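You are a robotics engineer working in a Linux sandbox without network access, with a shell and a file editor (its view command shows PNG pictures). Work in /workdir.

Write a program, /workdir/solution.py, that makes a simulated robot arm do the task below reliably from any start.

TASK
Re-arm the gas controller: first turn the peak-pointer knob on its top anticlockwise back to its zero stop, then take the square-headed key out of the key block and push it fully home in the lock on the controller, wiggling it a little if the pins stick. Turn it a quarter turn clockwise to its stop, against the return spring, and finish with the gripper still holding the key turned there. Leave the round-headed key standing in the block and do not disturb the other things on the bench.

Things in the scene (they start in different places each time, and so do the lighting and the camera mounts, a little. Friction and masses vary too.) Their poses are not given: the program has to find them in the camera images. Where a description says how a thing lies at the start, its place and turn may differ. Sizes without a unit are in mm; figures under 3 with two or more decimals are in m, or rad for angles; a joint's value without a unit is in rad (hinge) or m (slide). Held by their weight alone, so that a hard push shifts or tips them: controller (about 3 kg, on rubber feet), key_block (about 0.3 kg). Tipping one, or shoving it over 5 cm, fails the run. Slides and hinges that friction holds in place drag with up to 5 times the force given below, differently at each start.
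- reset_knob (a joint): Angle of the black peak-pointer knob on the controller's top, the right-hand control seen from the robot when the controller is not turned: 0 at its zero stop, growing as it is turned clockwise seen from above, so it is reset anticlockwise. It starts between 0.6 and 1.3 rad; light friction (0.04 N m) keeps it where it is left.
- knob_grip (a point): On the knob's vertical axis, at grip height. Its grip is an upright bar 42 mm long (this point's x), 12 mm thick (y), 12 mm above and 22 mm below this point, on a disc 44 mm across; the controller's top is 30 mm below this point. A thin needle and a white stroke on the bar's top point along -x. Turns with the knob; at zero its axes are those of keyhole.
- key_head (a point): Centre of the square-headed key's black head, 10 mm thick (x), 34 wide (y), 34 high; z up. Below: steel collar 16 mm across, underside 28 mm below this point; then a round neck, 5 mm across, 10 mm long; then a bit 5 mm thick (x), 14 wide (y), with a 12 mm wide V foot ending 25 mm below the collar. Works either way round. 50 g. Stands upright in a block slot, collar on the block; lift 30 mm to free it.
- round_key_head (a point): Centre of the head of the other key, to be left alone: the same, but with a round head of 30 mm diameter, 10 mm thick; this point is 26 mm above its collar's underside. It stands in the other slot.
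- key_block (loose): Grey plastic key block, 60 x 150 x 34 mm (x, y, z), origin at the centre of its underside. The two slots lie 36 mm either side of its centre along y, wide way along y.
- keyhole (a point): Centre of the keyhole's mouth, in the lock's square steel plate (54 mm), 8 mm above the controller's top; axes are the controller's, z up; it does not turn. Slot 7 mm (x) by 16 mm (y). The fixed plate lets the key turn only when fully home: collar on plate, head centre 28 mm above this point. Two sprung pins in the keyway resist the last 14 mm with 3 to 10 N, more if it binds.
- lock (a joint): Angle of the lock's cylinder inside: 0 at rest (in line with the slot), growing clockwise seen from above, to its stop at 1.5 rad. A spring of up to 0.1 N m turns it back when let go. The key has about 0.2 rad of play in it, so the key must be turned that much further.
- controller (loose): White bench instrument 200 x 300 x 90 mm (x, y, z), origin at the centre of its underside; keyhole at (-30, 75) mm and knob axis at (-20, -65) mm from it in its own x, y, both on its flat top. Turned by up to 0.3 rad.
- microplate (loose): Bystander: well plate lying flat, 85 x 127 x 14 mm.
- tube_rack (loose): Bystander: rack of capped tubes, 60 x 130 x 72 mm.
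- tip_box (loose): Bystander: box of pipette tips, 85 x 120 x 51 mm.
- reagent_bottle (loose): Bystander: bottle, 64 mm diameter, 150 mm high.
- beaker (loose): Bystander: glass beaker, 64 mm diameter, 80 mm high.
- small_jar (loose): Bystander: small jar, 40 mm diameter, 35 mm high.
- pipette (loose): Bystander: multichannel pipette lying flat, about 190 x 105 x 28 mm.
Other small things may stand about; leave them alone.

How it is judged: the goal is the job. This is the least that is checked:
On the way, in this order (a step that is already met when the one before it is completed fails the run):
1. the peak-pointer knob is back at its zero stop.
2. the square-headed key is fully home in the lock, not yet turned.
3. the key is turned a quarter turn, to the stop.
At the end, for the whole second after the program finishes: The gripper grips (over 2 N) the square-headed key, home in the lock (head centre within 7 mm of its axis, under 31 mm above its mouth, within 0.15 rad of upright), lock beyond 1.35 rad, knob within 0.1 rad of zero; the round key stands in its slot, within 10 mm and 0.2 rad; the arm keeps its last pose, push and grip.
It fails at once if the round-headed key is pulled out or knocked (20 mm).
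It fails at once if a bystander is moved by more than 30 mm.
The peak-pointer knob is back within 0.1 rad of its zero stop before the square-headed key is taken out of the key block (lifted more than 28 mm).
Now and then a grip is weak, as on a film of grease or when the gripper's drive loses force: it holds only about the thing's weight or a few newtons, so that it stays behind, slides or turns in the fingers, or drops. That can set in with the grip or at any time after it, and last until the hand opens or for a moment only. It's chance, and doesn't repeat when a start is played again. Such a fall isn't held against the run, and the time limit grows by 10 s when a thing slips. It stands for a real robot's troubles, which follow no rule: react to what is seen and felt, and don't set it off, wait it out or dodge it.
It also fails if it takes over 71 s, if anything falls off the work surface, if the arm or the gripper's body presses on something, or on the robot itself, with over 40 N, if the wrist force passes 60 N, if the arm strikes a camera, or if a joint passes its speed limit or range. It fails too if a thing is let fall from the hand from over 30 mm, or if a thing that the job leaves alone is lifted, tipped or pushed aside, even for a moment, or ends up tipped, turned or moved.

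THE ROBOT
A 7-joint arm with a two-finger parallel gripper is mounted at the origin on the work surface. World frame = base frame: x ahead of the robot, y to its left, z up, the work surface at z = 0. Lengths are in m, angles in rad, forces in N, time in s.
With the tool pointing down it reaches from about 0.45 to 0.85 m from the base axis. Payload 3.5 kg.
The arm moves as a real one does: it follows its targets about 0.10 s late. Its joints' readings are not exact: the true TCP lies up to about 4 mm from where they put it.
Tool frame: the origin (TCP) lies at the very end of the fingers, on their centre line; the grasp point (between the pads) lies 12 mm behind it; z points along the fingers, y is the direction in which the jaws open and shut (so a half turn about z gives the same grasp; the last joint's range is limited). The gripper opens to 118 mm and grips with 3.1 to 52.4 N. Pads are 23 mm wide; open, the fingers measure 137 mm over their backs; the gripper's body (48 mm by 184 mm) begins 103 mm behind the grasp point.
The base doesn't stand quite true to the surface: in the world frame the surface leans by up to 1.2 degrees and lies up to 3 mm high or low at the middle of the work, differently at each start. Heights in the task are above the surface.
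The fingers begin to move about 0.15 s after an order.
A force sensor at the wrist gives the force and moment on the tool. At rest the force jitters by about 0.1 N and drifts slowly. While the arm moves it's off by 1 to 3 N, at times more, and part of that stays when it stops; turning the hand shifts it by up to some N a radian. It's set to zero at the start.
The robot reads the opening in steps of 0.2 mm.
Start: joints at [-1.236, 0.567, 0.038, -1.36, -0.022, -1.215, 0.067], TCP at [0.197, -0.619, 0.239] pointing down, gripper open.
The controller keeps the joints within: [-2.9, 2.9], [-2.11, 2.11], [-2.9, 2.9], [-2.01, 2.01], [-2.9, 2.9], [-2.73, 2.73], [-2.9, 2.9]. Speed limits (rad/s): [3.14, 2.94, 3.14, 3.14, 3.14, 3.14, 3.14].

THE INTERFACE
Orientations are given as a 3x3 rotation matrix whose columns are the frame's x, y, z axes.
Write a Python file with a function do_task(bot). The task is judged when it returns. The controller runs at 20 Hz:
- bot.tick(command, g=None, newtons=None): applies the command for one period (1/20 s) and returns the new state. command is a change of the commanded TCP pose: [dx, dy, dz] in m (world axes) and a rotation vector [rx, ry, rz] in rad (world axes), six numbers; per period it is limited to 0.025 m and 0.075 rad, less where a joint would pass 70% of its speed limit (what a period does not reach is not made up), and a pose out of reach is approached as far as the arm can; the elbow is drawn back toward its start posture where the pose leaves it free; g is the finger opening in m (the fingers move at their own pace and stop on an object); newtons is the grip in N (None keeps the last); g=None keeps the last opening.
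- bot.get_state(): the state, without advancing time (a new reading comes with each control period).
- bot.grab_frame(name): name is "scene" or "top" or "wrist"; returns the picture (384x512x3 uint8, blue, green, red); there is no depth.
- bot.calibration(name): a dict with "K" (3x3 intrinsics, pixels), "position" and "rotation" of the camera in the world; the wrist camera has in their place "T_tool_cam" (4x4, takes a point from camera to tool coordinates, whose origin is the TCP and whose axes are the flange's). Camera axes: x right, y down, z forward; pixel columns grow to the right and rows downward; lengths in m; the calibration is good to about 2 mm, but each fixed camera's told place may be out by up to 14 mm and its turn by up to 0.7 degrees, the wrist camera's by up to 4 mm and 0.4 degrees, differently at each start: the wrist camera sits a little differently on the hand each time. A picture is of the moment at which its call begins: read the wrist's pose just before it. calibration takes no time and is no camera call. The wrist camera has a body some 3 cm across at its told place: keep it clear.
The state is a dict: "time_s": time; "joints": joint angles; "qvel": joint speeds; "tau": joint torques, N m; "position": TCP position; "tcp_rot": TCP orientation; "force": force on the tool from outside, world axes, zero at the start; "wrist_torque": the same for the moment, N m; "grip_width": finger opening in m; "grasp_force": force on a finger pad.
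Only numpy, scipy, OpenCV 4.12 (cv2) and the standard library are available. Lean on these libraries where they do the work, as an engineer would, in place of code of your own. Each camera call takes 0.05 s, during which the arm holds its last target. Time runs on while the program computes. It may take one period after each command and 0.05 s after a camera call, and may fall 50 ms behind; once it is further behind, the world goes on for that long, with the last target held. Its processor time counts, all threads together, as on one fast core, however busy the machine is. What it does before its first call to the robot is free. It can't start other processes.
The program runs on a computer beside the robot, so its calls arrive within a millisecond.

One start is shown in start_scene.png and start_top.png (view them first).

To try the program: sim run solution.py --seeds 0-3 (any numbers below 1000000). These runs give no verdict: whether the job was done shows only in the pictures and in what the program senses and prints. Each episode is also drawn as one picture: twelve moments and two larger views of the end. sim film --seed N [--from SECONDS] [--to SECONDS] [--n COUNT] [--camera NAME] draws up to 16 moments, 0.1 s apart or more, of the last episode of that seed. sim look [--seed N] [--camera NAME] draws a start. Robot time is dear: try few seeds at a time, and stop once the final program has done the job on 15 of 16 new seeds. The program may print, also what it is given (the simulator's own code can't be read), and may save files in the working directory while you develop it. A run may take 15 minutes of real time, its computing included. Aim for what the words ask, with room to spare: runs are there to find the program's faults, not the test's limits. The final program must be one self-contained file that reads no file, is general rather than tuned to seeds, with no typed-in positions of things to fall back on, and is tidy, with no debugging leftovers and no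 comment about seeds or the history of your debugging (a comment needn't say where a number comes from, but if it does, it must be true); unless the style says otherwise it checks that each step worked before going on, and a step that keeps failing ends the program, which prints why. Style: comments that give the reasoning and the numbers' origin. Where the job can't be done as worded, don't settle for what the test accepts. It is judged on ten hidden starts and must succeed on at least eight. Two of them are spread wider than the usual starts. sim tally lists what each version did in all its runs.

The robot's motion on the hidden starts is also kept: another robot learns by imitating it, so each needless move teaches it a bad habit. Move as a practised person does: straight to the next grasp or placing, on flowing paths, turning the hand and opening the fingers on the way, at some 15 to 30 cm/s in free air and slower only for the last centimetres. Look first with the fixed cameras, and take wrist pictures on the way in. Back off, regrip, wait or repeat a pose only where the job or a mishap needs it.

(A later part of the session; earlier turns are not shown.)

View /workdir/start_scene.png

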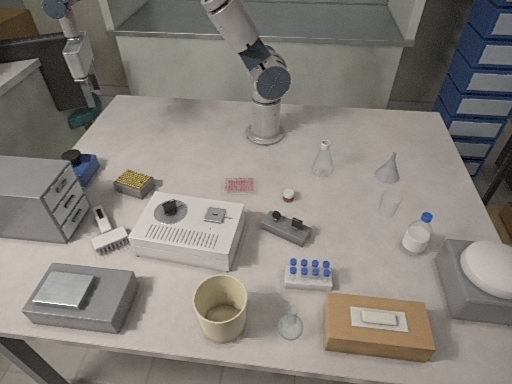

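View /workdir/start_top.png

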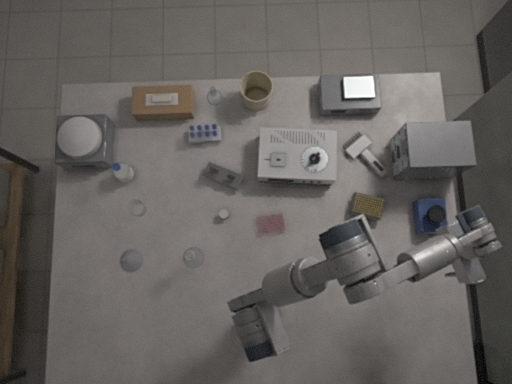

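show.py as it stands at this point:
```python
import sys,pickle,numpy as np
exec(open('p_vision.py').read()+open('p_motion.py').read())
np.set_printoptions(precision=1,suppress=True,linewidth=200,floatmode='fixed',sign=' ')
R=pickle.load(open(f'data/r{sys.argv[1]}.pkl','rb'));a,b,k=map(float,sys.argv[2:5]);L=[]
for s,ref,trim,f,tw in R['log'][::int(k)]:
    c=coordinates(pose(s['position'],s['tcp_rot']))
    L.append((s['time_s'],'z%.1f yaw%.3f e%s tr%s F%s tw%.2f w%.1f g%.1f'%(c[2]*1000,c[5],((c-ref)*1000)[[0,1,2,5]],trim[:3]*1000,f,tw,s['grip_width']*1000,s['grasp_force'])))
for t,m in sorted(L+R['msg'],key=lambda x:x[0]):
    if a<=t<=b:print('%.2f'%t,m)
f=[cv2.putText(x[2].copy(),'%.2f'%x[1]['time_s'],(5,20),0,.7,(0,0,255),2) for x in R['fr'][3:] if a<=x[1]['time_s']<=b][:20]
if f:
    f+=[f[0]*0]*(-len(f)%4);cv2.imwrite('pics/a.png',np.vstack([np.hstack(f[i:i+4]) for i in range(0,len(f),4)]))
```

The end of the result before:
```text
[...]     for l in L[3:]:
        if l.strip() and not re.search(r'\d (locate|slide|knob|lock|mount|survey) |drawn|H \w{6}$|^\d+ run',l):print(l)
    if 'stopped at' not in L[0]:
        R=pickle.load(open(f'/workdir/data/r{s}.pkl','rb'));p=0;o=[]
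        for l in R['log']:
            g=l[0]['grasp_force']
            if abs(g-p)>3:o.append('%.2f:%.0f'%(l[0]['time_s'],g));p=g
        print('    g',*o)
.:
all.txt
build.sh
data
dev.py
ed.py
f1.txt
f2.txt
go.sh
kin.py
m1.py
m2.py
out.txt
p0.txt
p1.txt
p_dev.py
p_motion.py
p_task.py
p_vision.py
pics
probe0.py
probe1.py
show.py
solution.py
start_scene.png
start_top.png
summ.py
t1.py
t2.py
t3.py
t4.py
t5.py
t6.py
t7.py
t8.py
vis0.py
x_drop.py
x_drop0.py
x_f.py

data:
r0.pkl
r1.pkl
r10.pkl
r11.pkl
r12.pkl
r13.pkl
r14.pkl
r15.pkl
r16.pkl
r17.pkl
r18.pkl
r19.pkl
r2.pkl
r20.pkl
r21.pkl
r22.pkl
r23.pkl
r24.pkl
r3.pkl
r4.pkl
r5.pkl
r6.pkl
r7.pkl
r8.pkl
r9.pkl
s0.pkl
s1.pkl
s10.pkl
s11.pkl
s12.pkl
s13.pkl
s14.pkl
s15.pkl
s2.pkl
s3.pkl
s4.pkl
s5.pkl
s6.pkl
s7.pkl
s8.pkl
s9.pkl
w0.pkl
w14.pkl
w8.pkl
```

```bash
cd /workdir && cat f1.txt | head -30; grep -n -i "shift\|alone" f1.txt f2.txt all.txt | head; sim --help; cat p_dev.py; for s in 21 22 23 24; do echo == $s; python3 show.py $s 0 30 1 | grep -B12 -A22 held | head -40; done
```

```bash
cd /workdir && sed -n 420,600p p_task.py; grep -n "^def \|^class " p_vision.py; sed -n '/^def locate_block/,/^def /p;/^def key_grasp/,/^def /p' p_vision.py
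```

```text
seed 100: ran (17.15 s, 0.15 s of it while the program computed)
  peaks (forces smoothed over 0.04 s; joint_speed as a share of its limit): {'wrist_N': 29.0, 'joint_speed': 0.35}
  printed:
    done: the knob is at zero and the key is held at its stop
seed 101: ran (17.3 s, 0.2 s of it while the program computed)
  peaks (forces smoothed over 0.04 s; joint_speed as a share of its limit): {'wrist_N': 26.94, 'joint_speed': 0.35}
  printed:
    done: the knob is at zero and the key is held at its stop
seed 102: ran (16.84 s, 0.14 s of it while the program computed)
  peaks (forces smoothed over 0.04 s; joint_speed as a share of its limit): {'wrist_N': 32.89, 'joint_speed': 0.41}
  printed:
    done: the knob is at zero and the key is held at its stop
seed 103: ran (17.0 s, 0.15 s of it while the program computed)
  peaks (forces smoothed over 0.04 s; joint_speed as a share of its limit): {'wrist_N': 32.74, 'joint_speed': 0.36}
  printed:
    done: the knob is at zero and the key is held at its stop
seed 104: ran (17.72 s, 0.12 s of it while the program computed)
  peaks (forces smoothed over 0.04 s; joint_speed as a share of its limit): {'wrist_N': 29.82, 'joint_speed': 0.36}
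  printed:
    done: the knob is at zero and the key is held at its stop
seed 105: ran (16.69 s, 0.14 s of it while the program computed)
  peaks (forces smoothed over 0.04 s; joint_speed as a share of its limit): {'wrist_N': 29.32, 'joint_speed': 0.35}
  printed:
    done: the knob is at zero and the key is held at its stop
seed 106: ran (17.54 s, 0.24 s of it while the program computed)
  peaks (forces smoothed over 0.04 s; joint_speed as a share of its limit): {'wrist_N': 27.35, 'joint_speed': 0.39}
  printed:
    done: the knob is at zero and the key is held at its stop
seed 107: ran (16.54 s, 0.14 s of it while the program computed)
  peaks (forces smoothed over 0.04 s; joint_speed as a share of its limit): {'wrist_N': 30.84, 'joint_speed': 0.35}
usage: sim [-h] {run,look,film,tally} ...

positional arguments:
  {run,look,film,tally}

options:
  -h, --help            show this help message and exit

import pickle,hashlib,traceback
np.set_printoptions(precision=2,suppress=True,linewidth=200)
REC=dict(fr=[],log=[],msg=[])
class Proxy:
    def __init__(s,b): s.b=b
    def __getattr__(s,n): return getattr(s.b,n)
    def grab_frame(s,n):
        st=s.b.get_state();im=s.b.grab_frame(n);REC['fr'].append((n,st,im));return im
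def DBG(*a):
    t=BOT.get_state()['time_s'];m=' '.join(str(round(float(x),3) if isinstance(x,(float,np.floating)) else x) for x in a);REC['msg'].append((t,m));print('%.2f'%t,m)
def LOG(a): REC['log'].append((a.state,a.reference(a.clock-LAG),a.trim.copy(),a.force,a.twist));REC['mount']=a.mount
_do=do_task
def do_task(bot):
    global BOT;BOT=bot
    REC['cal']={n:bot.calibration(n) for n in('top','scene','wrist')};h=hashlib.md5(REC['cal']['top']['position'].tobytes()).hexdigest()[:6]
    p=Proxy(bot)
    try:_do(p)
    except Exception: print(traceback.format_exc())
    for n in('wrist','scene','top'):p.grab_frame(n)
    pickle.dump(REC,open(f'/workdir/data/r_{h}.pkl','wb'));print('H',h)
== 21
8.10 z64.4 yaw1.482 e[-0.1 -0.5 -0.2  0.4] tr[-0.4 -0.1 -0.4] F[-1.8 -0.1 -1.3] tw-0.00 w44.1 g0.0
8.15 z59.0 yaw1.482 e[-0.5 -0.5 -0.6  0.3] tr[-0.4 -0.0 -0.4] F[-0.8  0.1 -0.7] tw0.01 w44.1 g0.0
8.20 z54.9 yaw1.482 e[-0.7 -0.5 -0.8  0.2] tr[-0.3 -0.0 -0.3] F[-0.8 -0.7 -0.4] tw0.00 w44.1 g0.0
8.25 z52.3 yaw1.482 e[-0.8 -0.5 -0.7  0.1] tr[-0.2  0.0 -0.2] F[-0.9 -0.6 -0.4] tw0.01 w44.1 g0.0
8.30 z50.9 yaw1.482 e[-1.0 -0.5 -0.6  0.1] tr[-0.1  0.1 -0.1] F[-1.0 -0.5 -0.3] tw0.01 w44.1 g0.0
8.35 z50.4 yaw1.482 e[-1.3 -0.5 -0.5  0.2] tr[ 0.0  0.2 -0.0] F[-1.4 -0.7 -0.1] tw0.01 w44.1 g0.0
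8.40 z50.3 yaw1.482 e[-1.8 -0.5 -0.5  0.3] tr[ 0.2  0.3  0.0] F[-1.2 -0.8  0.2] tw0.01 w44.1 g0.0
8.45 z50.2 yaw1.482 e[-2.3 -0.6 -0.6  0.4] tr[ 0.5  0.3  0.1] F[-1.5 -0.8  0.1] tw0.01 w44.1 g0.0
8.50 z50.2 yaw1.482 e[-2.8 -0.7 -0.6  0.5] tr[ 0.8  0.4  0.2] F[-1.5 -1.0  0.4] tw0.01 w39.0 g0.0
8.55 z50.3 yaw1.482 e[-2.9 -0.7 -0.5  0.5] tr[ 1.2  0.5  0.3] F[-1.7 -0.5 -0.0] tw0.01 w29.6 g0.0
8.60 z50.9 yaw1.482 e[-2.0 -0.5  0.1  0.3] tr[ 1.7  0.6  0.4] F[-1.4 -1.0 -0.1] tw0.02 w18.8 g0.0
8.65 z51.3 yaw1.482 e[-0.6 -0.3  0.5  0.0] tr[ 1.7  0.6  0.4] F[-0.2 -0.1  0.5] tw-0.03 w9.8 g44.8
8.65 held 0.327 0.622 -11.478
8.70 z51.4 yaw1.481 e[-1.7 -0.7  0.2  0.4] tr[ 0.1  0.0 -0.1] F[-0.4  0.2 -0.7] tw-0.01 w9.8 g44.8
8.75 z51.3 yaw1.481 e[-1.4 -0.5  0.2  0.3] tr[ 0.1  0.0 -0.1] F[-1.0  0.2 -1.0] tw-0.01 w9.8 g44.8
8.80 z51.6 yaw1.481 e[-1.0 -0.4  0.3  0.3] tr[ 0.1  0.0 -0.2] F[-1.1 -0.1 -1.3] tw-0.00 w9.8 g44.8
8.85 z52.2 yaw1.481 e[-0.2 -0.1 -0.1  0.3] tr[ 0.2  0.1 -0.2] F[-1.2 -0.2 -1.2] tw-0.00 w9.8 g44.8
8.90 z53.2 yaw1.481 e[ 0.2  0.1 -1.6  0.2] tr[ 0.2  0.1 -0.2] F[ 0.1 -0.1 -1.7] tw-0.01 w9.8 g44.8
8.95 z56.5 yaw1.481 e[-0.5  0.0 -2.9  0.1] tr[ 0.1  0.1 -0.1] F[ 0.6  0.1 -2.3] tw-0.02 w9.8 g44.8
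9.00 z63.4 yaw1.481 e[-0.9 -0.0 -3.1  0.2] tr[ 0.1  0.1 -0.0] F[ 0.9 -0.0 -2.0] tw-0.01 w9.8 g44.8
9.05 z73.6 yaw1.481 e[-0.8 -0.0 -2.3  0.1] tr[ 0.1  0.0  0.0] F[-0.4 -0.5 -1.9] tw-0.00 w9.8 g44.8
9.10 z85.9 yaw1.481 e[-0.4  0.0 -1.5  0.1] tr[ 0.1  0.0  0.0] F[ 0.2 -1.0 -1.4] tw0.00 w9.8 g44.8
9.15 z99.5 yaw1.481 e[ 0.0  0.1 -0.9  0.1] tr[ 0.1  0.0  0.0] F[ 1.3  2.0 -0.1] tw0.00 w9.8 g44.8
9.20 z113.7 yaw1.481 e[ 0.4  0.1 -0.5  0.3] tr[ 0.1  0.0  0.0] F[ 1.5  2.0 -0.2] tw-0.00 w9.8 g44.8
9.25 z127.6 yaw1.482 e[ 0.6  0.2 -0.3  1.3] tr[ 0.1  0.0  0.0] F[ 0.1  1.5  0.7] tw-0.02 w9.8 g44.8
9.30 z140.4 yaw1.486 e[ 0.6  0.9 -0.3  3.8] tr[ 0.1  0.0  0.0] F[ 0.9  0.3  1.2] tw-0.00 w9.8 g44.8
9.35 z151.4 yaw1.493 e[ 0.3  2.4 -0.5  7.6] tr[ 0.0  0.0  0.0] F[ 0.1  1.7  0.8] tw-0.02 w9.8 g44.8
9.40 z160.8 yaw1.503 e[ 0.7  3.9 -0.2 10.6] tr[ 0.0 -0.0  0.0] F[-0.6  1.6 -1.5] tw0.00 w9.8 g44.8
9.45 z169.1 yaw1.514 e[  3.3   5.1   1.4  12.2] tr[ 0.0 -0.0  0.0] F[ 1.7  1.1  0.3] tw-0.00 w9.8 g44.8
9.50 z174.1 yaw1.528 e[  3.9   5.3   2.1  13.1] tr[ 0.0 -0.0  0.0] F[ 2.7  2.0  1.2] tw-0.01 w9.8 g44.8
9.55 z176.4 yaw1.544 e[  2.1   4.5   2.1  13.2] tr[ 0.0 -0.0  0.0] F[ 0.4  0.8  0.6] tw-0.01 w9.8 g44.8
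9.60 z177.2 yaw1.562 e[  1.6   4.1   2.2  12.6] tr[ 0.0 -0.0  0.0] F[ 1.2  0.7 -0.7] tw-0.00 w9.8 g44.8
9.65 z177.4 yaw1.580 e[  1.7   3.8   2.3  11.7] tr[ 0.0 -0.0  0.0] F[ 1.7  1.2 -0.5] tw0.00 w9.8 g44.8
9.70 z177.5 yaw1.599 e[  1.7   3.5   2.3  11.0] tr[ 0.0 -0.0  0.0] F[ 2.5  1.3 -0.8] tw0.00 w9.8 g44.8
9.75 z177.5 yaw1.618 e[  1.8   3.2   2.4  10.6] tr[-0.0 -0.0 -0.0] F[-0.0  0.7 -0.7] tw-0.01 w9.8 g44.8
== 22
8.60 z73.9 yaw1.387 e[ 2.2  2.9  4.3  2.7] tr[-0.5 -0.7 -0.9] F[-0.1 -0.2  0.1] tw-0.00 w44.1 g0.0
8.65 z68.1 yaw1.387 e[ 2.1  2.8  4.2  2.4] tr[-0.6 -0.8 -0.9] F[ 0.7  0.6 -0.0] tw-0.01 w44.1 g0.0
8.70 z62.9 yaw1.387 e[ 2.0  2.7  4.1  2.2] tr[-0.6 -0.8 -0.9] F[ 0.2 -0.7 -0.1] tw0.01 w44.1 g0.0
8.75 z58.8 yaw1.387 e[ 1.9  2.6  3.9  2.1] tr[-0.7 -1.0 -1.1] F[-0.1 -0.2 -0.6] tw-0.01 w44.1 g0.0
8.80 z55.6 yaw1.386 e[ 1.5  2.1  3.4  1.8] tr[-0.9 -1.2 -1.3] F[ 1.1 -0.5 -0.2] tw-0.00 w44.1 g0.0
8.85 z53.3 yaw1.386 e[ 0.8  1.3  2.6  1.3] tr[-1.1 -1.4 -1.7] F[ 0.5 -0.8  0.4] tw0.01 w44.1 g0.0
8.90 z51.9 yaw1.385 e[ 0.3  0.6  1.8  0.7] tr[-1.2 -1.6 -2.1] F[ 0.1 -1.2  0.0] tw-0.00 w44.1 g0.0
8.95 z51.1 yaw1.385 e[-0.1 -0.1  1.0  0.0] tr[-1.2 -1.7 -2.4] F[ 0.8 -0.6 -0.1] tw-0.01 w44.1 g0.0
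9.00 z50.4 yaw1.384 e[-0.3 -0.6  0.4 -0.6] tr[-1.2 -1.7 -2.5] F[ 0.7 -0.8 -0.3] tw-0.01 w39.0 g0.0
9.05 z49.9 yaw1.384 e[-0.4 -1.0 -0.1 -1.0] tr[-1.2 -1.6 -2.6] F[ 0.3 -0.8 -0.1] tw-0.00 w29.6 g0.0
9.10 z49.5 yaw1.384 e[-0.6 -1.1 -0.5 -0.9] tr[-1.1 -1.5 -2.6] F[ 0.4 -0.9  0.0] tw-0.00 w18.8 g0.0
9.15 z49.2 yaw1.384 e[-0.6 -1.2 -0.8 -0.7] tr[-1.1 -1.5 -2.6] F[-0.3  0.8  1.4] tw0.00 w9.8 g45.0
9.15 held 1.259 0.358 -12.817
9.20 z49.1 yaw1.384 e[ 0.5  0.3  1.7  0.8] tr[ 0.1  0.2  0.1] F[ 0.0  1.9  9.7] tw0.00 w9.8 g45.0
9.25 z49.2 yaw1.384 e[ 0.5  0.3  1.7  0.9] tr[ 0.1  0.2  0.1] F[ 0.4  1.8  7.1] tw-0.01 w9.8 g45.0
9.30 z49.2 yaw1.384 e[ 0.5  0.2  1.6  1.1] tr[ 0.1  0.3  0.2] F[ 0.4  0.9  2.6] tw-0.00 w9.8 g45.0
9.35 z49.4 yaw1.383 e[ 0.5  0.0  0.8 -0.2] tr[ 0.1  0.2  0.0] F[ 0.3  0.0 -0.7] tw-0.01 w9.8 g45.0
9.40 z50.5 yaw1.379 e[-0.8 -0.4 -0.7 -4.0] tr[ 0.0  0.2 -0.0] F[ 1.4  1.0 -1.5] tw-0.01 w9.8 g45.0
9.45 z53.9 yaw1.379 e[-3.6 -1.8 -1.9 -4.7] tr[ 0.1  0.2 -0.0] F[ 0.5  0.5 -1.8] tw-0.01 w9.8 g45.0
9.50 z60.8 yaw1.379 e[-4.7 -2.5 -2.0 -4.3] tr[ 0.1  0.2  0.0] F[ 1.5  0.8 -1.4] tw-0.01 w9.8 g45.0
9.55 z70.5 yaw1.379 e[-4.4 -2.4 -1.7 -4.4] tr[ 0.1  0.2  0.0] F[-0.5  0.9 -1.6] tw-0.01 w9.8 g45.0
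9.60 z82.3 yaw1.379 e[-4.0 -2.2 -1.5 -4.3] tr[ 0.1  0.2  0.1] F[ 0.2 -0.1 -1.2] tw0.01 w9.8 g45.0
9.65 z95.5 yaw1.379 e[-3.6 -2.0 -1.3 -4.2] tr[ 0.1  0.2  0.1] F[ 0.6 -0.2 -1.1] tw0.01 w9.8 g45.0
9.70 z109.3 yaw1.380 e[-3.2 -1.8 -1.2 -3.8] tr[ 0.1  0.2  0.1] F[-0.0  0.7 -0.1] tw0.00 w9.8 g45.0
9.75 z122.9 yaw1.380 e[-2.8 -1.7 -1.2 -2.9] tr[ 0.2  0.2  0.1] F[-1.7 -0.3  0.4] tw-0.00 w9.8 g45.0
9.80 z135.6 yaw1.382 e[-2.3 -1.6 -1.2 -1.6] tr[ 0.2  0.2  0.1] F[-0.6 -0.1  0.0] tw0.00 w9.8 g45.0
9.85 z146.7 yaw1.384 e[-2.0 -1.4 -1.2 -0.0] tr[ 0.1  0.2  0.1] F[-1.5  0.1  1.5] tw0.01 w9.8 g45.0
9.90 z155.5 yaw1.386 e[-2.0 -0.3 -1.3  0.9] tr[ 0.1  0.1  0.1] F[-0.9  1.1  0.8] tw-0.01 w9.8 g45.0
9.95 z162.0 yaw1.392 e[-2.3  1.1 -1.3  4.5] tr[ 0.1  0.1  0.1] F[-1.1  0.8  0.1] tw0.01 w9.8 g45.0
10.00 z166.1 yaw1.396 e[-2.4  2.0 -1.4  6.5] tr[ 0.1  0.1  0.0] F[ 0.6  0.4 -0.1] tw0.01 w9.8 g45.0
10.05 z169.3 yaw1.398 e[-2.1  1.6 -0.4  5.2] tr[ 0.1  0.1  0.0] F[-0.0  0.2  1.3] tw-0.00 w9.8 g45.0
10.10 z171.6 yaw1.398 e[-1.6  0.2  1.2  1.7] tr[ 0.1  0.1  0.0] F[ 1.8  0.8  0.5] tw0.01 w9.8 g45.0
10.15 z172.6 yaw1.398 e[-1.4 -0.9  2.1 -1.3] tr[ 0.1  0.1  0.0] F[ 2.1  1.0 -0.2] tw0.01 w9.8 g45.0
10.20 z172.6 yaw1.400 e[-1.5 -1.3  2.2 -2.7] tr[ 0.1  0.0  0.0] F[ 1.2  1.2 -0.9] tw0.00 w9.8 g45.0
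10.25 z172.4 yaw1.403 e[-1.6 -1.4  1.9 -3.3] tr[ 0.1  0.0  0.0] F[-0.1  1.8 -0.3] tw0.01 w9.8 g45.0
== 23
10.65 z68.6 yaw1.832 e[ 1.0  0.0  0.5  2.0] tr[-0.2 -0.3 -0.5] F[-1.2 -1.1  0.7] tw0.00 w44.1 g0.0
10.70 z62.3 yaw1.832 e[ 0.4 -0.4  0.0  1.5] tr[-0.2 -0.2 -0.4] F[-1.1 -1.6  1.7] tw0.00 w44.1 g0.0
10.75 z56.9 yaw1.832 e[ 0.0 -0.6 -0.4  1.1] tr[-0.2 -0.2 -0.4] F[-1.5 -1.0  0.7] tw0.00 w44.1 g0.0
10.80 z52.8 yaw1.831 e[-0.3 -0.8 -0.6  0.8] tr[-0.2 -0.1 -0.3] F[-1.0 -0.9 -0.2] tw0.00 w44.1 g0.0
10.85 z50.1 yaw1.831 e[-0.5 -0.9 -0.6  0.5] tr[-0.2 -0.1 -0.2] F[-0.9 -1.3  0.3] tw0.01 w44.1 g0.0
10.90 z48.6 yaw1.831 e[-0.8 -1.0 -0.6  0.4] tr[-0.1  0.1 -0.2] F[-0.7 -1.2  0.8] tw0.00 w44.1 g0.0
10.95 z48.1 yaw1.831 e[-1.2 -1.3 -0.5  0.4] tr[ 0.0  0.2 -0.1] F[-0.7 -1.4  0.6] tw-0.02 w44.1 g0.0
11.00 z48.0 yaw1.831 e[-1.6 -1.6 -0.6  0.4] tr[ 0.2  0.4  0.0] F[-0.8 -1.3  1.3] tw0.00 w44.1 g0.0
11.05 z47.9 yaw1.831 e[-2.1 -2.0 -0.6  0.5] tr[ 0.4  0.7  0.1] F[-0.9 -1.2  1.1] tw0.00 w39.0 g0.0
11.10 z47.9 yaw1.831 e[-2.5 -2.4 -0.7  0.5] tr[ 0.8  1.0  0.2] F[-1.3 -2.0  0.6] tw0.01 w29.6 g0.0
11.15 z48.3 yaw1.831 e[-2.1 -2.0 -0.2  0.3] tr[ 1.1  1.3  0.3] F[-1.0 -1.7  1.2] tw0.00 w18.8 g0.0
11.20 z48.9 yaw1.831 e[-1.0 -1.1  0.4  0.0] tr[ 1.1  1.3  0.3] F[-0.5  0.3  1.4] tw0.01 w9.8 g44.7
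11.20 held 0.798 1.184 -11.627
11.25 z49.0 yaw1.830 e[-1.6 -1.8  0.2  0.5] tr[ 0.1  0.2 -0.1] F[-0.2  0.3 -0.1] tw0.00 w9.8 g44.9
11.30 z49.1 yaw1.830 e[-1.2 -1.4  0.3  0.4] tr[ 0.2  0.2 -0.1] F[-0.1  0.0 -0.7] tw-0.01 w9.8 g44.9
11.35 z49.3 yaw1.830 e[-0.9 -1.1  0.4  0.3] tr[ 0.2  0.2 -0.2] F[-0.7 -0.3 -1.1] tw0.00 w9.8 g44.9
11.40 z49.9 yaw1.830 e[-0.3 -0.4  0.0  0.3] tr[ 0.3  0.3 -0.2] F[-0.1 -0.2 -1.3] tw-0.01 w9.8 g44.9
11.45 z51.0 yaw1.830 e[-0.0  0.3 -1.5  0.3] tr[ 0.3  0.3 -0.2] F[ 1.3  0.9 -2.0] tw0.00 w9.8 g44.9
11.50 z54.4 yaw1.830 e[-0.6 -0.1 -2.7  0.3] tr[ 0.2  0.3 -0.1] F[ 1.4  0.3 -2.0] tw0.00 w9.8 g44.9
11.55 z61.3 yaw1.830 e[-0.9 -0.4 -2.8  0.4] tr[ 0.2  0.2 -0.0] F[ 1.2 -1.4 -2.1] tw-0.00 w9.8 g44.9
11.60 z71.3 yaw1.830 e[-0.8 -0.3 -2.1  0.3] tr[ 0.2  0.2  0.0] F[ 0.5 -1.3 -1.3] tw0.00 w9.8 g44.9
11.65 z83.5 yaw1.830 e[-0.5 -0.1 -1.4  0.3] tr[ 0.2  0.2  0.0] F[ 0.0 -0.1 -1.9] tw-0.00 w9.8 g44.9
11.70 z97.1 yaw1.830 e[-0.2  0.1 -0.9  0.3] tr[ 0.2  0.2  0.0] F[ 0.4  1.3 -1.5] tw-0.01 w9.8 g44.9
11.75 z111.3 yaw1.830 e[ 0.1  0.3 -0.5  0.3] tr[ 0.1  0.1  0.0] F[ 1.3 -0.3  0.8] tw0.00 w9.8 g44.9
11.80 z125.5 yaw1.830 e[ 0.2  0.6 -0.2  0.8] tr[ 0.1  0.1  0.0] F[ 0.7  0.6  0.9] tw-0.00 w9.8 g44.9
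11.85 z138.9 yaw1.832 e[-0.3  1.5 -0.2  2.9] tr[ 0.1  0.1  0.0] F[ 1.3  0.1  0.6] tw0.00 w9.8 g44.9
11.90 z150.7 yaw1.832 e[-1.2  2.9 -0.2  5.6] tr[ 0.1  0.1  0.0] F[-0.1  0.7  0.2] tw0.00 w9.8 g44.9
11.95 z160.4 yaw1.831 e[-1.8  3.8 -0.4  7.7] tr[ 0.1  0.0  0.0] F[-0.3  1.1 -0.2] tw-0.00 w9.8 g44.9
12.00 z168.0 yaw1.827 e[-1.8  4.0 -0.3  8.4] tr[ 0.1  0.0  0.0] F[-2.1  1.6 -0.5] tw0.00 w9.8 g44.9
12.05 z174.6 yaw1.819 e[ 0.2  4.9  1.2  7.3] tr[ 0.1  0.0  0.0] F[-0.7  2.4 -0.9] tw-0.00 w9.8 g44.9
12.10 z178.7 yaw1.809 e[ 2.0  4.5  2.3  5.6] tr[ 0.1  0.0  0.0] F[ 0.3  2.4 -0.5] tw0.00 w9.8 g44.9
12.15 z180.0 yaw1.797 e[ 1.7  2.2  2.4  3.6] tr[ 0.0  0.0  0.0] F[-0.0  0.7 -0.7] tw0.00 w9.8 g44.9
12.20 z180.2 yaw1.786 e[ 0.8  0.1  2.3  2.0] tr[ 0.0  0.0  0.0] F[-1.1 -0.3 -0.0] tw-0.01 w9.8 g44.9
12.25 z180.1 yaw1.775 e[ 0.8 -0.5  2.2  1.0] tr[ 0.0  0.0  0.0] F[-0.7  0.8  0.5] tw-0.00 w9.8 g44.9
12.30 z179.9 yaw1.764 e[ 1.0 -0.8  2.1  0.5] tr[ 0.0  0.0 -0.0] F[ 0.0  0.7  0.3] tw-0.00 w9.8 g44.9
== 24
8.80 z83.9 yaw1.454 e[ 4.0  1.9  2.6 -1.8] tr[-0.2  0.2 -0.2] F[ 1.7  0.7  0.6] tw-0.01 w44.1 g0.0
8.85 z77.6 yaw1.455 e[ 3.2  1.5  2.0 -1.5] tr[-0.3  0.1 -0.3] F[ 1.0  0.3  1.2] tw-0.00 w44.1 g0.0
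8.90 z71.7 yaw1.455 e[ 2.0  0.9  1.1 -1.1] tr[-0.4 -0.0 -0.3] F[ 0.6  0.5 -0.0] tw-0.01 w44.1 g0.0
8.95 z67.2 yaw1.455 e[ 1.1  0.4  0.5 -0.8] tr[-0.5 -0.1 -0.4] F[-0.1  0.9 -0.9] tw-0.00 w44.1 g0.0
9.00 z64.1 yaw1.456 e[ 0.4  0.1  0.1 -0.5] tr[-0.6 -0.1 -0.4] F[ 0.4  0.9 -0.2] tw0.00 w44.1 g0.0
9.05 z62.5 yaw1.456 e[ 0.1 -0.1  0.1 -0.3] tr[-0.7 -0.1 -0.4] F[ 0.1  0.5 -0.1] tw0.00 w44.1 g0.0
9.10 z62.0 yaw1.456 e[-0.3 -0.2  0.1 -0.1] tr[-0.7 -0.1 -0.5] F[ 0.4  0.8  0.3] tw-0.00 w44.1 g0.0
9.15 z61.8 yaw1.456 e[-0.7 -0.4  0.0  0.2] tr[-0.6 -0.1 -0.5] F[ 0.2  0.7  0.6] tw-0.00 w44.1 g0.0
9.20 z61.7 yaw1.456 e[-1.2 -0.7 -0.1  0.4] tr[-0.5 -0.0 -0.5] F[ 0.6  0.4  0.6] tw0.00 w39.0 g0.0
9.25 z61.6 yaw1.457 e[-1.7 -1.0 -0.2  0.6] tr[-0.3  0.1 -0.5] F[ 0.5  0.4  0.3] tw-0.00 w29.6 g0.0
9.30 z61.5 yaw1.457 e[-2.2 -1.4 -0.3  0.8] tr[-0.1  0.2 -0.4] F[ 0.3  0.7  0.6] tw-0.00 w18.8 g0.0
9.35 z61.2 yaw1.457 e[-2.3 -1.7 -0.6  1.1] tr[-0.1  0.2 -0.4] F[-0.6 -0.4  3.0] tw0.09 w9.8 g44.7
9.35 held 1.964 2.097 -12.544
9.40 z60.9 yaw1.457 e[-2.5 -1.9 -0.5  0.7] tr[ 0.3  0.3  0.1] F[-0.4 -0.7  1.5] tw0.00 w9.8 g44.9
9.45 z61.0 yaw1.456 e[-2.0 -1.5 -0.4  0.5] tr[ 0.7  0.5  0.2] F[-0.7 -0.5 -0.8] tw0.01 w9.8 g44.9
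9.50 z61.5 yaw1.456 e[-1.2 -0.9 -0.1  0.3] tr[ 1.0  0.7  0.3] F[-0.8 -1.5 -1.0] tw0.00 w9.8 g44.9
9.55 z62.5 yaw1.456 e[-0.0 -0.0 -0.0  0.1] tr[ 1.1  0.8  0.3] F[-0.1 -1.0 -0.9] tw0.01 w9.8 g44.9
9.60 z63.9 yaw1.456 e[ 0.4  0.4 -1.3 -0.1] tr[ 1.0  0.7  0.3] F[ 0.2 -0.3 -2.0] tw-0.01 w9.8 g44.9
9.65 z67.3 yaw1.456 e[-0.2  0.1 -2.7 -0.2] tr[ 0.9  0.6  0.3] F[ 0.0 -1.2 -2.0] tw-0.00 w9.8 g44.9
9.70 z74.2 yaw1.456 e[-0.6 -0.2 -3.1 -0.2] tr[ 0.8  0.5  0.3] F[-0.7 -1.8 -1.5] tw-0.01 w9.8 g44.9
9.75 z84.4 yaw1.456 e[-0.5 -0.1 -2.5 -0.2] tr[ 0.7  0.4  0.3] F[-0.9 -1.7 -1.1] tw-0.01 w9.8 g44.9
9.80 z96.6 yaw1.456 e[-0.2  0.1 -1.7 -0.2] tr[ 0.6  0.4  0.3] F[-0.3 -1.6 -1.2] tw-0.00 w9.8 g44.9
9.85 z109.9 yaw1.456 e[ 0.2  0.3 -1.1 -0.1] tr[ 0.5  0.3  0.3] F[-0.1 -0.1 -1.8] tw-0.01 w9.8 g44.9
9.90 z123.4 yaw1.456 e[ 0.4  0.4 -0.7  0.0] tr[ 0.4  0.3  0.2] F[ 0.4  0.3 -2.2] tw-0.00 w9.8 g44.9
9.95 z136.2 yaw1.456 e[ 0.6  0.4 -0.5  0.4] tr[ 0.4  0.2  0.2] F[ 0.4  0.5  0.3] tw-0.01 w9.8 g44.9
10.00 z147.5 yaw1.458 e[ 0.5  0.8 -0.6  1.8] tr[ 0.3  0.2  0.2] F[ 1.3  1.9 -0.4] tw-0.01 w9.8 g44.9
10.05 z156.7 yaw1.462 e[-0.3  1.8 -0.8  4.6] tr[ 0.3  0.2  0.2] F[ 0.7  0.5 -0.3] tw0.00 w9.8 g44.9
10.10 z164.4 yaw1.466 e[-0.5  3.6 -0.2  7.3] tr[ 0.2  0.1  0.1] F[-0.1  1.0 -1.2] tw-0.00 w9.8 g44.9
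10.15 z170.7 yaw1.469 e[ 1.0  5.3  1.5  8.6] tr[ 0.2  0.1  0.1] F[ 0.1  3.1 -0.1] tw-0.00 w9.8 g44.9
10.20 z173.7 yaw1.472 e[ 0.4  4.2  2.0  8.8] tr[ 0.2  0.1  0.1] F[ 0.1  1.7  0.7] tw0.00 w9.8 g44.9
10.25 z174.7 yaw1.476 e[-0.7  2.8  2.0  8.5] tr[ 0.1  0.1  0.1] F[-0.9  0.1  1.2] tw0.00 w9.8 g44.9
10.30 z174.8 yaw1.479 e[-0.6  2.4  2.1  7.8] tr[ 0.1  0.1  0.1] F[-0.5  0.9 -0.7] tw-0.00 w9.8 g44.9
10.35 z174.8 yaw1.483 e[-0.4  2.1  2.1  7.2] tr[ 0.1  0.0  0.1] F[-1.2  0.2 -1.0] tw-0.01 w9.8 g44.9
10.40 z174.9 yaw1.487 e[-0.3  1.8  2.1  6.6] tr[ 0.1  0.0  0.0] F[-0.6 -0.5 -2.0] tw-0.00 w9.8 g44.9
10.45 z175.0 yaw1.491 e[-0.1  1.5  2.2  6.2] tr[ 0.1  0.0  0.0] F[-0.2 -0.5 -2.5] tw-0.01 w9.8 g44.9
```

```text
        arm = self.arm
        press = pose(rest[:3, :3].T @ way * 0.008 + 0.011 * UP) @ self.top_grasp(rest, 0)
        self.touch_down(self.look_down_on(rest, press, 0.002) @ press, push=(4, 10))
        arm.yields = False
        arm.move_by(np.r_[0.04 * way, 0, 0, 0], 1.2)
        arm.run()
        arm.leave_contact()

    def lay_on_controller(self, rest, grasp, thickness):
        """Move a fallen key to the controller's far left corner, where the hand has room to lean."""
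        arm, top = self.arm, self.controller[Z, 3]
        self.pick_lying_key(rest, grasp, thickness)
        rest = self.controller @ pose((0.055, 0.095, 0), yaw=np.pi / 2)
        arm.arc_to(raised(rest @ grasp, 0.03), top + 0.07, top + 0.05 - arm.goal[Z])
        arm.run(leave=0.2)
        self.check_key()
        self.touch_down(rest @ grasp)
        self.release()
        return rest

    def recover(self, rest):
        """Stand a lying key in the lock and return its pose, with the hand over it."""
        options = []
        for x, thickness in ((0, 0.034), (-0.032, 0.015)):  # across the head, or across the collar
            grasp = self.top_grasp(rest, x)
            options.append((*self.finger_room(rest @ grasp, thickness + 0.012), grasp, thickness))
        gap, way, grasp, thickness = max(options, key=lambda option: min(option[0], 0.01))
        DBG('room', [o[0] for o in options], way)
        if gap < 0.005:  # the arm strays up to 4 mm on the way down
            self.slide_clear(rest, way)
            raise Slip("the fallen key had to be slid clear")
        return self.go_over(self.stand_in_lock(self.lay_on_controller(rest, grasp, thickness)))

    def stand_in_lock(self, rest):
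        """Put the laid-out key in the lock and let go of it; returns its pose there.

        The quarter turn from lying to upright is shared between two leans of the hand: 52 degrees
        to pick it up, and the rest, away from the base (the elbow cannot fold enough for the other
        way), at the lock.
        """
        arm, lean = self.arm, np.radians(52)
        # Leaning, the 23 mm wide pads touch the surface with their corners.
        grasp = pose((0, 0, 0.0115 * np.sin(lean)), turn((0, lean, 0)), np.pi) @ DOWN
        self.pick_lying_key(rest, grasp, 0.034)
        arm.arc_to(self.over_lock(), self.over_lock()[Z, 3] + 0.015, 0.05)
        self.home_in(self.see_controller, self.over_lock, span=0.0)
        for offset in PROBES:  # held by its edges, the key's place is uncertain across the slot
            self.aim(offset * self.controller[:3, 0])
            self.push_in()
            if self.above_home() < IN_SLOT:
                key = raised(self.controller @ KEY_HOME, max(self.above_home(), 0))
                arm.push = (0, 0)
                self.release(0.05)
                return key
        raise Failure("the key could not be stood in the lock")

    def go_over(self, key):
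        """Bring the open hand over a key standing in the lock."""
        arm, hover = self.arm, raised(key_grasp(key), 0.045)
        arm.fingers(0.05)
        arm.arc_to(hover, max(arm.goal[Z], hover[Z, 3] + 0.01), 0.035)
        arm.run(leave=0.1)
        return key

    def run(self):
        self.reset_knob()
        for attempt in range(TRIES + 2):
            try:
                self.take_key(self.find_key() if attempt else self.reach_block())
                if np.linalg.norm(difference(self.arm.tool, self.home())[XY]) > 0.01:
                    self.carry_key()
                self.insert_key()
                self.turn_key()
                return
            except Slip as slip:
                print(slip)
                DBG('SLIP')
        raise Failure("the key could not be kept in the fingers")


def key_grasp(key):
    """Tool pose on an upright key; the camera is to the left, so the hand can turn clockwise."""
    side = 1 if key[1, 1] > 0 else -1
    return key @ pose((0, 0, -KEY_DEPTH), yaw=side * np.pi / 2) @ DOWN


def do_task(bot):
    try:
        Job(bot).run()
        print("done: the knob is at zero and the key is held at its stop")
    except Failure as failure:
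        print(f"stopped: {failure}")
20:class Failure(Exception):
26:def turn(rotvec):
30:def turn_between(a, b):
35:def pose(position=(0, 0, 0), rotation=np.eye(3), yaw=0.0):
42:def apply(frame, points):
46:def difference(a, b):
51:def displaced(frame, change):
55:def yaw_of(frame):
59:def raised(frame, height):
71:def line(a, b, step=3.0, dark=True):
82:def loop(corners, step=3.0, dark=True):
86:def rectangle(x, y, z, size_x, size_y):
91:def circle(x, y, z, radius, count):
96:def box(xs, ys, zs):
131:def hand_edges(width):
150:def hand_solids(width):
162:class View:
227:def search(view, guess, edges, span, turns, cell, count=1, apart=0.007):
267:def fit(view, guess, edges, spread, reaches=(4, 3, 2, 1.5)):
298:def heads_model(view, block):
302:def block_model(view, block):
309:def match(view, frame, edges):
315:def heads_match(view, block):
320:def survey(top, scene):
351:def calibrate_mount(picture, calibration, width):
366:def locate(view, guess, model, spread, span, heights=()):
386:def locate_controller(view, guess, span):
393:def locate_block(view, guess, span):
400:def standing_match(view, key):
408:def locate_lying_key(view, surface, span, plausible=lambda place: True):
434:def pointer_angle(view, hub, angles, radii, flank, sign):
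448:def knob_angle(view, controller):
460:def lock_angle(view, controller):
473:def head_slide(view, key):
def locate_block(view, guess, span):
    """The block is too small to show its lean.  A bench leaning 1.2 degrees puts it up to 10 mm
    higher or lower than the controller, so that range of heights is tried."""
    return locate(view, guess, lambda block: block_model(view, block), (4, 4, 3, 2, 2, 50), span,
                  heights=(-10, -5, 0, 5, 10))


def standing_match(view, key):
```

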